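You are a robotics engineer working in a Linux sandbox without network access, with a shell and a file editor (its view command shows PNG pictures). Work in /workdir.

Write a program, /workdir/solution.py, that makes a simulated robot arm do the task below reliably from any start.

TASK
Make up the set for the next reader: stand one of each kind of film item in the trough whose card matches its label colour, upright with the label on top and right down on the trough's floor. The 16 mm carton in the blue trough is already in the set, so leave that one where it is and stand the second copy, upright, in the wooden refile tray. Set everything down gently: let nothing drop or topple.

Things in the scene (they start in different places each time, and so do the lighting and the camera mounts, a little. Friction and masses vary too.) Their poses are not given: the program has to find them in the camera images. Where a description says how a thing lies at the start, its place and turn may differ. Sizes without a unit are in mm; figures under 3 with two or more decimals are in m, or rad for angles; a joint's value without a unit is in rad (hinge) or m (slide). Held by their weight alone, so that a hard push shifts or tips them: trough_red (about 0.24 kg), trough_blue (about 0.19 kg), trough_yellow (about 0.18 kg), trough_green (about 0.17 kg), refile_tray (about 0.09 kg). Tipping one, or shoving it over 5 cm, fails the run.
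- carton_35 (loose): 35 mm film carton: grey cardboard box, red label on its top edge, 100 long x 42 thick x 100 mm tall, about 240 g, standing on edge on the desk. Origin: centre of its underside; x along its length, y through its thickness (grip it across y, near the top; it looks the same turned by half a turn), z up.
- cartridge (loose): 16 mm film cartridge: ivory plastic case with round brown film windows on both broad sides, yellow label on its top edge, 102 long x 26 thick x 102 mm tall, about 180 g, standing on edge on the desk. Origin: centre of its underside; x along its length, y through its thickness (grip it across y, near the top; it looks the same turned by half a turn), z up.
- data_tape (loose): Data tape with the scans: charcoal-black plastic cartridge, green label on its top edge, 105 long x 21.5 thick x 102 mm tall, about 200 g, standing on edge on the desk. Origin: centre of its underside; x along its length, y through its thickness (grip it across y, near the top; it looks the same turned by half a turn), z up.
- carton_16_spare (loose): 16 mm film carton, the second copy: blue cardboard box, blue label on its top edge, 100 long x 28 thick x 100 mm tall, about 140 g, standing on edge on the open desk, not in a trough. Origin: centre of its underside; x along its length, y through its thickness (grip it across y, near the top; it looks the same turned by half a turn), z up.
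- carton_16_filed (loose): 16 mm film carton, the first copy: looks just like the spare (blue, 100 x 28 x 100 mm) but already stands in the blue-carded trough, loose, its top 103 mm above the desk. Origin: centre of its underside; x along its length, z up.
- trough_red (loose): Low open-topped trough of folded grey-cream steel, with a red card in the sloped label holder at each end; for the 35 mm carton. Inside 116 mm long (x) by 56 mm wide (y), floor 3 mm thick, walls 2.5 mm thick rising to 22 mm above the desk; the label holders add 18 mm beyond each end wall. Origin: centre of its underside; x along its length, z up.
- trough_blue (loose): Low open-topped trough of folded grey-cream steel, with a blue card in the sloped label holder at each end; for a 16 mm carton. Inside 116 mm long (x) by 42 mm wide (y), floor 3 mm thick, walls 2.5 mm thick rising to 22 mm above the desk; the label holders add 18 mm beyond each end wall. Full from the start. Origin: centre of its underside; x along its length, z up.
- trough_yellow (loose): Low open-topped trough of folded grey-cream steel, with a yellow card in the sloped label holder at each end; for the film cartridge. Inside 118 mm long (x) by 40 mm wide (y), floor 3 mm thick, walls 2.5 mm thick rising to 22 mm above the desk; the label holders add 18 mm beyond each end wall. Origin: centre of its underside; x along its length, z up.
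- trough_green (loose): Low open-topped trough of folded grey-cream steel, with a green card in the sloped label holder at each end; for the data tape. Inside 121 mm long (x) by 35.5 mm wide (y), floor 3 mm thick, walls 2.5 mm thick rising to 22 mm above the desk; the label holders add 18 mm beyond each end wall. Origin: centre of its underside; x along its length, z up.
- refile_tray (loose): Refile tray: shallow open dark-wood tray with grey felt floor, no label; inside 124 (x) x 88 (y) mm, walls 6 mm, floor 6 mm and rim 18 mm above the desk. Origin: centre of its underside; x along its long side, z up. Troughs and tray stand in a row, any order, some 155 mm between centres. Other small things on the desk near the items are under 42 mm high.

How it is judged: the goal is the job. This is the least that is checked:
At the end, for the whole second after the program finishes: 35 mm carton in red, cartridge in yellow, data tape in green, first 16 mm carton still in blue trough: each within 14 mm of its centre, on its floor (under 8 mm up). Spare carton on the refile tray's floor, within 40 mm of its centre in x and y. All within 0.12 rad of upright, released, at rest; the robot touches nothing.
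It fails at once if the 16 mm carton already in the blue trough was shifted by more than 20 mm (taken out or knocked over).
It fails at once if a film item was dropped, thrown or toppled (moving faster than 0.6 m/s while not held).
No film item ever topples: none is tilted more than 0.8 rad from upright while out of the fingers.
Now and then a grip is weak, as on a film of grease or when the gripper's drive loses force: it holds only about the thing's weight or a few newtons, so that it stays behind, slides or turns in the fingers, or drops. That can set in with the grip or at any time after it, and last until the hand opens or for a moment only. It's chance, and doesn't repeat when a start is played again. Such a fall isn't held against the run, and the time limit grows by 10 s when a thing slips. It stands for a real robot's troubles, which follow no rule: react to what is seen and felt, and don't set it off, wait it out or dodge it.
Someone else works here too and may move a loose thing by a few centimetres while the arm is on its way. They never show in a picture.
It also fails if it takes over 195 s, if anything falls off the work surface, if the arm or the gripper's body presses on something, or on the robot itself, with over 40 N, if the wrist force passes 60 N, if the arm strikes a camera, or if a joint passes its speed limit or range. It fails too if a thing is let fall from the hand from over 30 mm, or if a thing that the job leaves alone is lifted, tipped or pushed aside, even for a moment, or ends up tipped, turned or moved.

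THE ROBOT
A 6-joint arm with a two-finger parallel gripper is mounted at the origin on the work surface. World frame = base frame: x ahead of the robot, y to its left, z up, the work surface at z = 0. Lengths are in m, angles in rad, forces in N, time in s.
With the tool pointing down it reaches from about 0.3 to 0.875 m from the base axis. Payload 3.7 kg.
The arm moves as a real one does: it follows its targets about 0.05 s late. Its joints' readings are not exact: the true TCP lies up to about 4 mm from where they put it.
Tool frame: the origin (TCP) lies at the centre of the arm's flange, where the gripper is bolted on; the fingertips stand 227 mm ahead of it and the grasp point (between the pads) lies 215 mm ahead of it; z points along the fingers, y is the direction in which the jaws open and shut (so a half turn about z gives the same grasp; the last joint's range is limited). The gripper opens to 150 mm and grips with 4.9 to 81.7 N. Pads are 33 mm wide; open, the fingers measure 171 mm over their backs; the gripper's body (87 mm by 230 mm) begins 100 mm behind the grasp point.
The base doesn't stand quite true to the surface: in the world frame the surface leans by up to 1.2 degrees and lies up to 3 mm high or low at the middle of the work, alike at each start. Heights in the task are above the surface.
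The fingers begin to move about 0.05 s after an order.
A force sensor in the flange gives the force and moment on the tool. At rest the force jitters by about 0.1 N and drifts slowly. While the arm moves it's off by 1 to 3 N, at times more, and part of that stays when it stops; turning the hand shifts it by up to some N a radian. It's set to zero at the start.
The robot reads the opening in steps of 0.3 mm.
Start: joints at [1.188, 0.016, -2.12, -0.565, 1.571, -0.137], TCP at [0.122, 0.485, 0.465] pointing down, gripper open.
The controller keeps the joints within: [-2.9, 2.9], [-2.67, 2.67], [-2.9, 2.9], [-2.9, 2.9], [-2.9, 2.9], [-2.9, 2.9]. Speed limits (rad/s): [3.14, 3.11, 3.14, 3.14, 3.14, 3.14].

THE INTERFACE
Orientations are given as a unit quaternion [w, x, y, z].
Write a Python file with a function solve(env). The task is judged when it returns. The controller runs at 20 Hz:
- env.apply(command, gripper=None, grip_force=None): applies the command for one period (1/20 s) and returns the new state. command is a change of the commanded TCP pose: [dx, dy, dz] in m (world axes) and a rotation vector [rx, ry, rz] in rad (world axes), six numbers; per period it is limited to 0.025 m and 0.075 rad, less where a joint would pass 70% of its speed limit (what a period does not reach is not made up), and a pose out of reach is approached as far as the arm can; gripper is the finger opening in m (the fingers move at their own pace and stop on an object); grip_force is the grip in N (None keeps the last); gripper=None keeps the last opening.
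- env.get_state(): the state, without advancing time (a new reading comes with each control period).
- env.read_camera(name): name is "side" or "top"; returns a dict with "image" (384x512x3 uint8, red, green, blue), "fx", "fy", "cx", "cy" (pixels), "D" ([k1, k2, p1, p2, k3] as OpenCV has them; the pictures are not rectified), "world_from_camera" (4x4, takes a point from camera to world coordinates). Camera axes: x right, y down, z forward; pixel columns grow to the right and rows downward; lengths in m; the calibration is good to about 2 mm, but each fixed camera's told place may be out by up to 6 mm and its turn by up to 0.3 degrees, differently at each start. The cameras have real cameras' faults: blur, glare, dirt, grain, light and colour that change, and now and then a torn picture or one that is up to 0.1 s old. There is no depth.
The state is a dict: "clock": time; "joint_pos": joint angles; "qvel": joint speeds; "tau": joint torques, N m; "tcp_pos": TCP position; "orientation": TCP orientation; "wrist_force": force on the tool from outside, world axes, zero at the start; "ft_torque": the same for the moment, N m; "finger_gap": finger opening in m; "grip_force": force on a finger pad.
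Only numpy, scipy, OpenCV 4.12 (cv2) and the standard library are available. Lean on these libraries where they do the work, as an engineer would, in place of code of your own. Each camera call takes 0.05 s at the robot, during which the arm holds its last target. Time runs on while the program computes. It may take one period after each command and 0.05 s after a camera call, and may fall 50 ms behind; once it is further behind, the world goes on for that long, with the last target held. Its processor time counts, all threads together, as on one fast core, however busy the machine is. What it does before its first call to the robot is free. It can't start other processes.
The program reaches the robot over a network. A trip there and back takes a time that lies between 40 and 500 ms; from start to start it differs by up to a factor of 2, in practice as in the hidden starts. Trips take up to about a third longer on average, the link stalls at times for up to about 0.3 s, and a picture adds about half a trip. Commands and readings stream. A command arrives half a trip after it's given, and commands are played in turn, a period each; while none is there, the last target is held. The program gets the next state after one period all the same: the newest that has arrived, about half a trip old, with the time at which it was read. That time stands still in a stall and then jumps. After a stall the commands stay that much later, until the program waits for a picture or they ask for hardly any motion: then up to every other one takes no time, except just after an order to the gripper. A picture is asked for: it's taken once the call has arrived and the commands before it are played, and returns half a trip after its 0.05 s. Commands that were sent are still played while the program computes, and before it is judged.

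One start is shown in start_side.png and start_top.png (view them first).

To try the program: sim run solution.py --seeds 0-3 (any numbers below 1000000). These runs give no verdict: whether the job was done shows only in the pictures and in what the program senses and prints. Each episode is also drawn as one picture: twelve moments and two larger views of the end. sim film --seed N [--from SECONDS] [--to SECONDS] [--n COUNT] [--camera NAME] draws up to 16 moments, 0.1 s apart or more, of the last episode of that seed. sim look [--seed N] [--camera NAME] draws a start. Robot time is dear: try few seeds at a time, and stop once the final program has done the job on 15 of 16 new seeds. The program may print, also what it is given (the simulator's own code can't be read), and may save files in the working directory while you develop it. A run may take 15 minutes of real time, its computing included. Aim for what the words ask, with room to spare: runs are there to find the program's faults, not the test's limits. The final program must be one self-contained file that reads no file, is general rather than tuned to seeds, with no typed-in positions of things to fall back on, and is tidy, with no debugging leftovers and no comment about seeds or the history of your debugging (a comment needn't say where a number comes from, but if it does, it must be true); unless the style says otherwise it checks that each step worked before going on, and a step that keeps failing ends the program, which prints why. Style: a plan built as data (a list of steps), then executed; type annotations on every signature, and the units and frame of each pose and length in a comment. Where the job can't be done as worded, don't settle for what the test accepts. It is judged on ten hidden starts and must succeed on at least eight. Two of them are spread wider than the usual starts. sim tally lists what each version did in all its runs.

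View /workdir/start_side.png

View /workdir/start_top.png

```bash
cd /workdir; ls -la; sim --help; sim run --help; sim look --help; sim film --help; python3 -V; nproc
```

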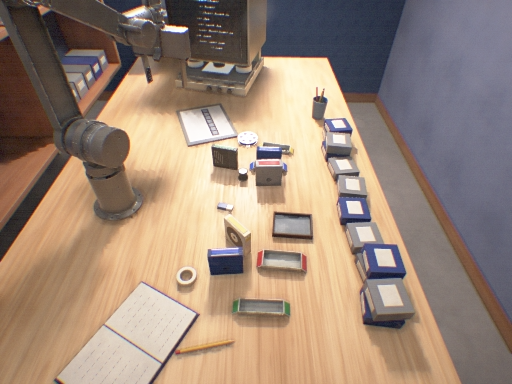

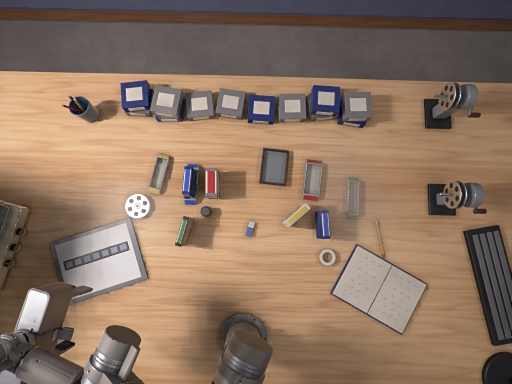

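```text
total 512
drwxr-xr-x  3 agent agent   4096 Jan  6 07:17 .
drwxr-xr-x 23 root  root    4096 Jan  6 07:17 ..
drwxr-xr-x  2 agent agent   4096 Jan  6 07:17 pics
-rw-r--r--  1 agent agent 293357 Jan  1  1970 start_side.png
-rw-r--r--  1 agent agent 215340 Jan  1  1970 start_top.png
usage: sim [-h] {run,look,film,tally} ...

positional arguments:
  {run,look,film,tally}

options:
  -h, --help            show this help message and exit
usage: sim run [-h] [--seeds SEEDS] [--film] program

positional arguments:
  program

options:
  -h, --help     show this help message and exit
  --seeds SEEDS
  --film
usage: sim look [-h] [--seed SEED] [--camera CAMERA]

options:
  -h, --help       show this help message and exit
  --seed SEED
  --camera CAMERA
usage: sim film [-h] [--seed SEED] [--from START] [--to STOP] [--n N]
                [--camera CAMERA]

options:
  -h, --help       show this help message and exit
  --seed SEED
  --from START
  --to STOP
  --n N
  --camera CAMERA
Python 3.13.15
4
```

```bash
cd /workdir; ls pics; python3 -c "
import cv2
a=cv2.imread('start_top.png');b=cv2.imread('start_side.png')
cv2.imwrite('/tmp/a.png',cv2.resize(a[120:290,120:390],None,fx=5,fy=5,interpolation=cv2.INTER_CUBIC))
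cv2.imwrite('/tmp/b.png',cv2.resize(b[120:340,160:340],None,fx=5,fy=5,interpolation=cv2.INTER_CUBIC))
"; time sim look --seed 1; sim look --seed 1 --camera top; sim tally; pip list 2>/dev/null
```

View /tmp/a.png

View /tmp/b.png

```text
picture: /workdir/pics/look_1.png
picture: /workdir/pics/look_2.png
no runs yet

real	0m2.345s
user	0m0.022s
sys	0m0.011s
```

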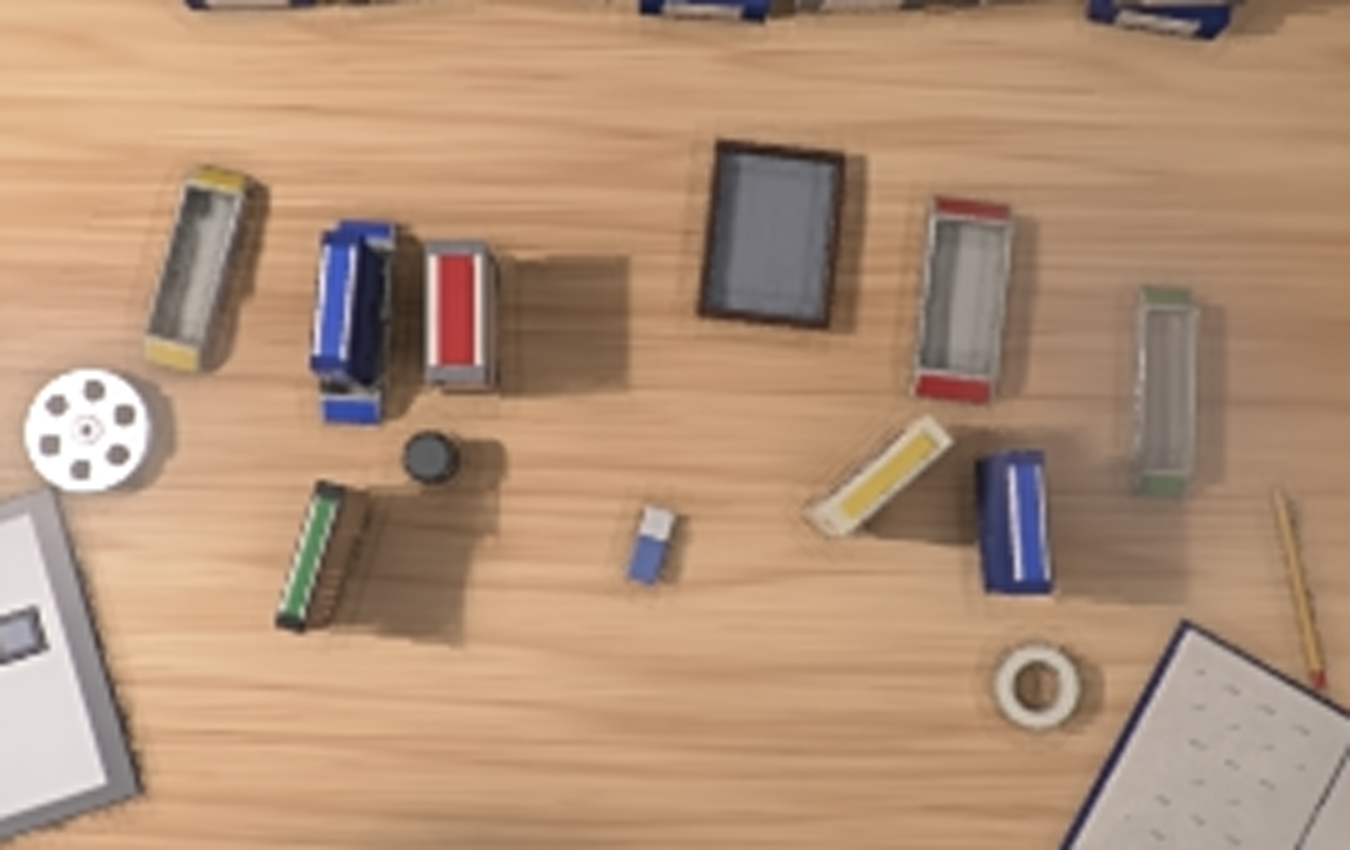

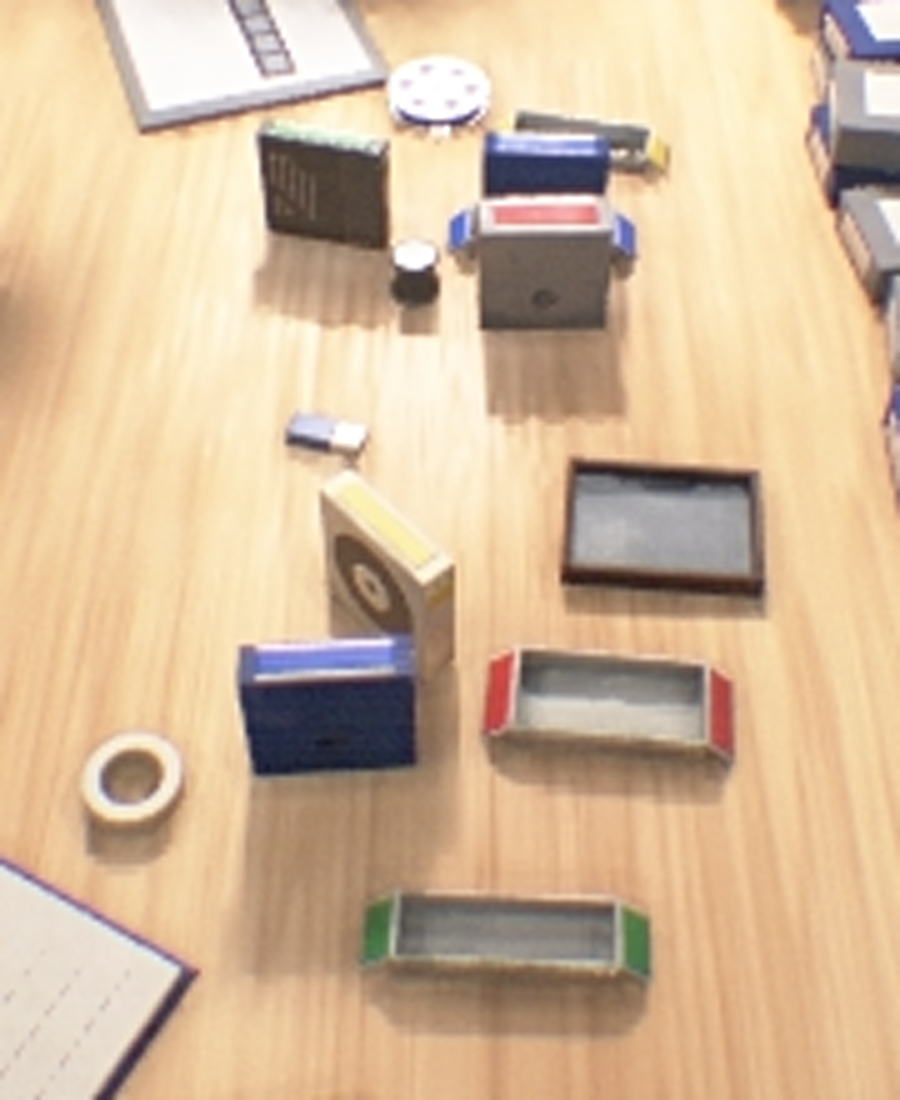

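```bash
cd /workdir; mkdir -p dev data; cat > dev/cap.py <<'E'
import numpy as np, pickle, time, os, glob
def solve(env):
    out=[]
    s=env.get_state(); print(s)
    for i in range(3):
        for c in ("top","side"):
            d=env.read_camera(c); out.append((c,d)); print(env.get_state()['clock'])
    for c,d in out[:2]: print(c,{k:v for k,v in d.items() if k!='image'})
    n=int(time.time()*1000)
    pickle.dump((s,out),open(f'/workdir/data/cap_{n}.pkl','wb'))
E
time sim run dev/cap.py --seeds 0-1; ls data pics
```

View /workdir/pics/look_1.png

```text
seed 0: ran (2.51 s)
  peaks (forces smoothed over 0.04 s; joint_speed as a share of its limit): {'wrist_N': 0.03, 'joint_speed': 0.0}
  printed:
    {'clock': 0.0, 'joint_pos': array([ 1.188188  ,  0.01616465, -2.12044588, -0.56427777,  1.57079672,
           -0.13682087]), 'qvel': array([ 0.00142992, -0.00314661, -0.00302088, -0.00078081, -0.00234107,
           -0.00022351]), 'tau': array([ 1.86221841e-01, -2.12481876e+01,  1.66126009e+01, -4.74440878e+00,
            7.35695645e-03,  4.09149356e-03]), 'tcp_pos': array([0.12157339, 0.4847919 , 0.46478984]), 'orientation': array([ 3.85324421e-04,  7.88454011e-01,  6.15093231e-01, -6.64588732e-04]), 'wrist_force': array([0., 0., 0.]), 'ft_torque': array([-4.57135320e-05, -6.43204000e-04,  3.89080789e-04]), 'grip_force': 0.0, 'finger_gap': 0.15006}
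    0.1583
    0.3917
    0.575
    0.7667
    0.9667
    1.1583
    top {'fx': 314.92800000000005, 'fy': 314.112, 'cx': 248.756, 'cy': 193.3, 'D': array([-0.05142,  0.05377, -0.00019,  0.00067, -0.01749]), 'world_from_camera': array([[-0.00729815, -0.9883472 ,  0.15204126,  0.35569031],
           [-0.99995195,  0.00820837,  0.00535985, -0.01268733],
           [-0.00654541, -0.15199484, -0.98835961,  1.16506681],
           [ 0.        ,  0.        ,  0.        ,  1.        ]])}
    side {'fx': 313.92800000000005, 'fy': 313.528, 'cx': 257.972, 'cy': 191.51600000000002, 'D': array([-5.412e-02,  6.110e-02, -9.800e-04, -9.000e-05, -2.060e-02]), 'world_from_camera': array([[ 0.99877773, -0.02112242,  0.04468649,  0.47930552],
           [-0.04669896, -0.69947417,  0.71313048, -0.81539085],
           [ 0.01619401, -0.71434566, -0.69960562,  0.83165338],
           [ 0.        ,  0.        ,  0.        ,  1.        ]])}
seed 1: ran (2.83 s)
  peaks (forces smoothed over 0.04 s; joint_speed as a share of its limit): {'wrist_N': 0.03, 'joint_speed': 0.0}
  printed:
    {'clock': 0.0, 'joint_pos': array([ 1.18819767,  0.01617351, -2.12045937, -0.5642874 ,  1.57079945,
           -0.13679529]), 'qvel': array([-0.00051523, -0.00177541, -0.00260602,  0.0002728 ,  0.00307167,
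            0.00223082]), 'tau': array([ 1.88316545e-01, -2.12608542e+01,  1.66173817e+01, -4.74297426e+00,
            1.80311017e-02,  9.22294538e-03]), 'tcp_pos': array([0.12156824, 0.48479232, 0.4647809 ]), 'orientation': array([ 3.87347540e-04,  7.88458901e-01,  6.15086954e-01, -6.70771565e-04]), 'wrist_force': array([0., 0., 0.]), 'ft_torque': array([0.0074551 , 0.00496978, 0.00280916]), 'grip_force': 0.0, 'finger_gap': 0.15006}
    0.1833
    0.45
    0.7
    0.95
    1.2167
    1.4667
    top {'fx': 314.92800000000005, 'fy': 314.112, 'cx': 248.756, 'cy': 193.3, 'D': array([-0.05142,  0.05377, -0.00019,  0.00067, -0.01749]), 'world_from_camera': array([[-0.01988342, -0.98677641,  0.1608632 ,  0.3379588 ],
           [-0.99972632,  0.02160655,  0.00896947, -0.00228983],
           [-0.01232656, -0.16064083, -0.98693596,  1.18602447],
           [ 0.        ,  0.        ,  0.        ,  1.        ]])}
    side {'fx': 313.92800000000005, 'fy': 313.528, 'cx': 257.972, 'cy': 191.51600000000002, 'D': array([-5.412e-02,  6.110e-02, -9.800e-04, -9.000e-05, -2.060e-02]), 'world_from_camera': array([[ 0.9973967 , -0.05758338,  0.04340471,  0.47871685],
           [-0.07141842, -0.70568867,  0.70491341, -0.80118255],
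           [-0.00996109, -0.70617821, -0.70796407,  0.84618513],
           [ 0.        ,  0.        ,  0.        ,  1.        ]])}
2 run
data:
cap_1799219882222.pkl
cap_1799219882566.pkl

pics:
look_1.png
look_2.png

real	0m4.368s
user	0m0.028s
sys	0m0.008s
```

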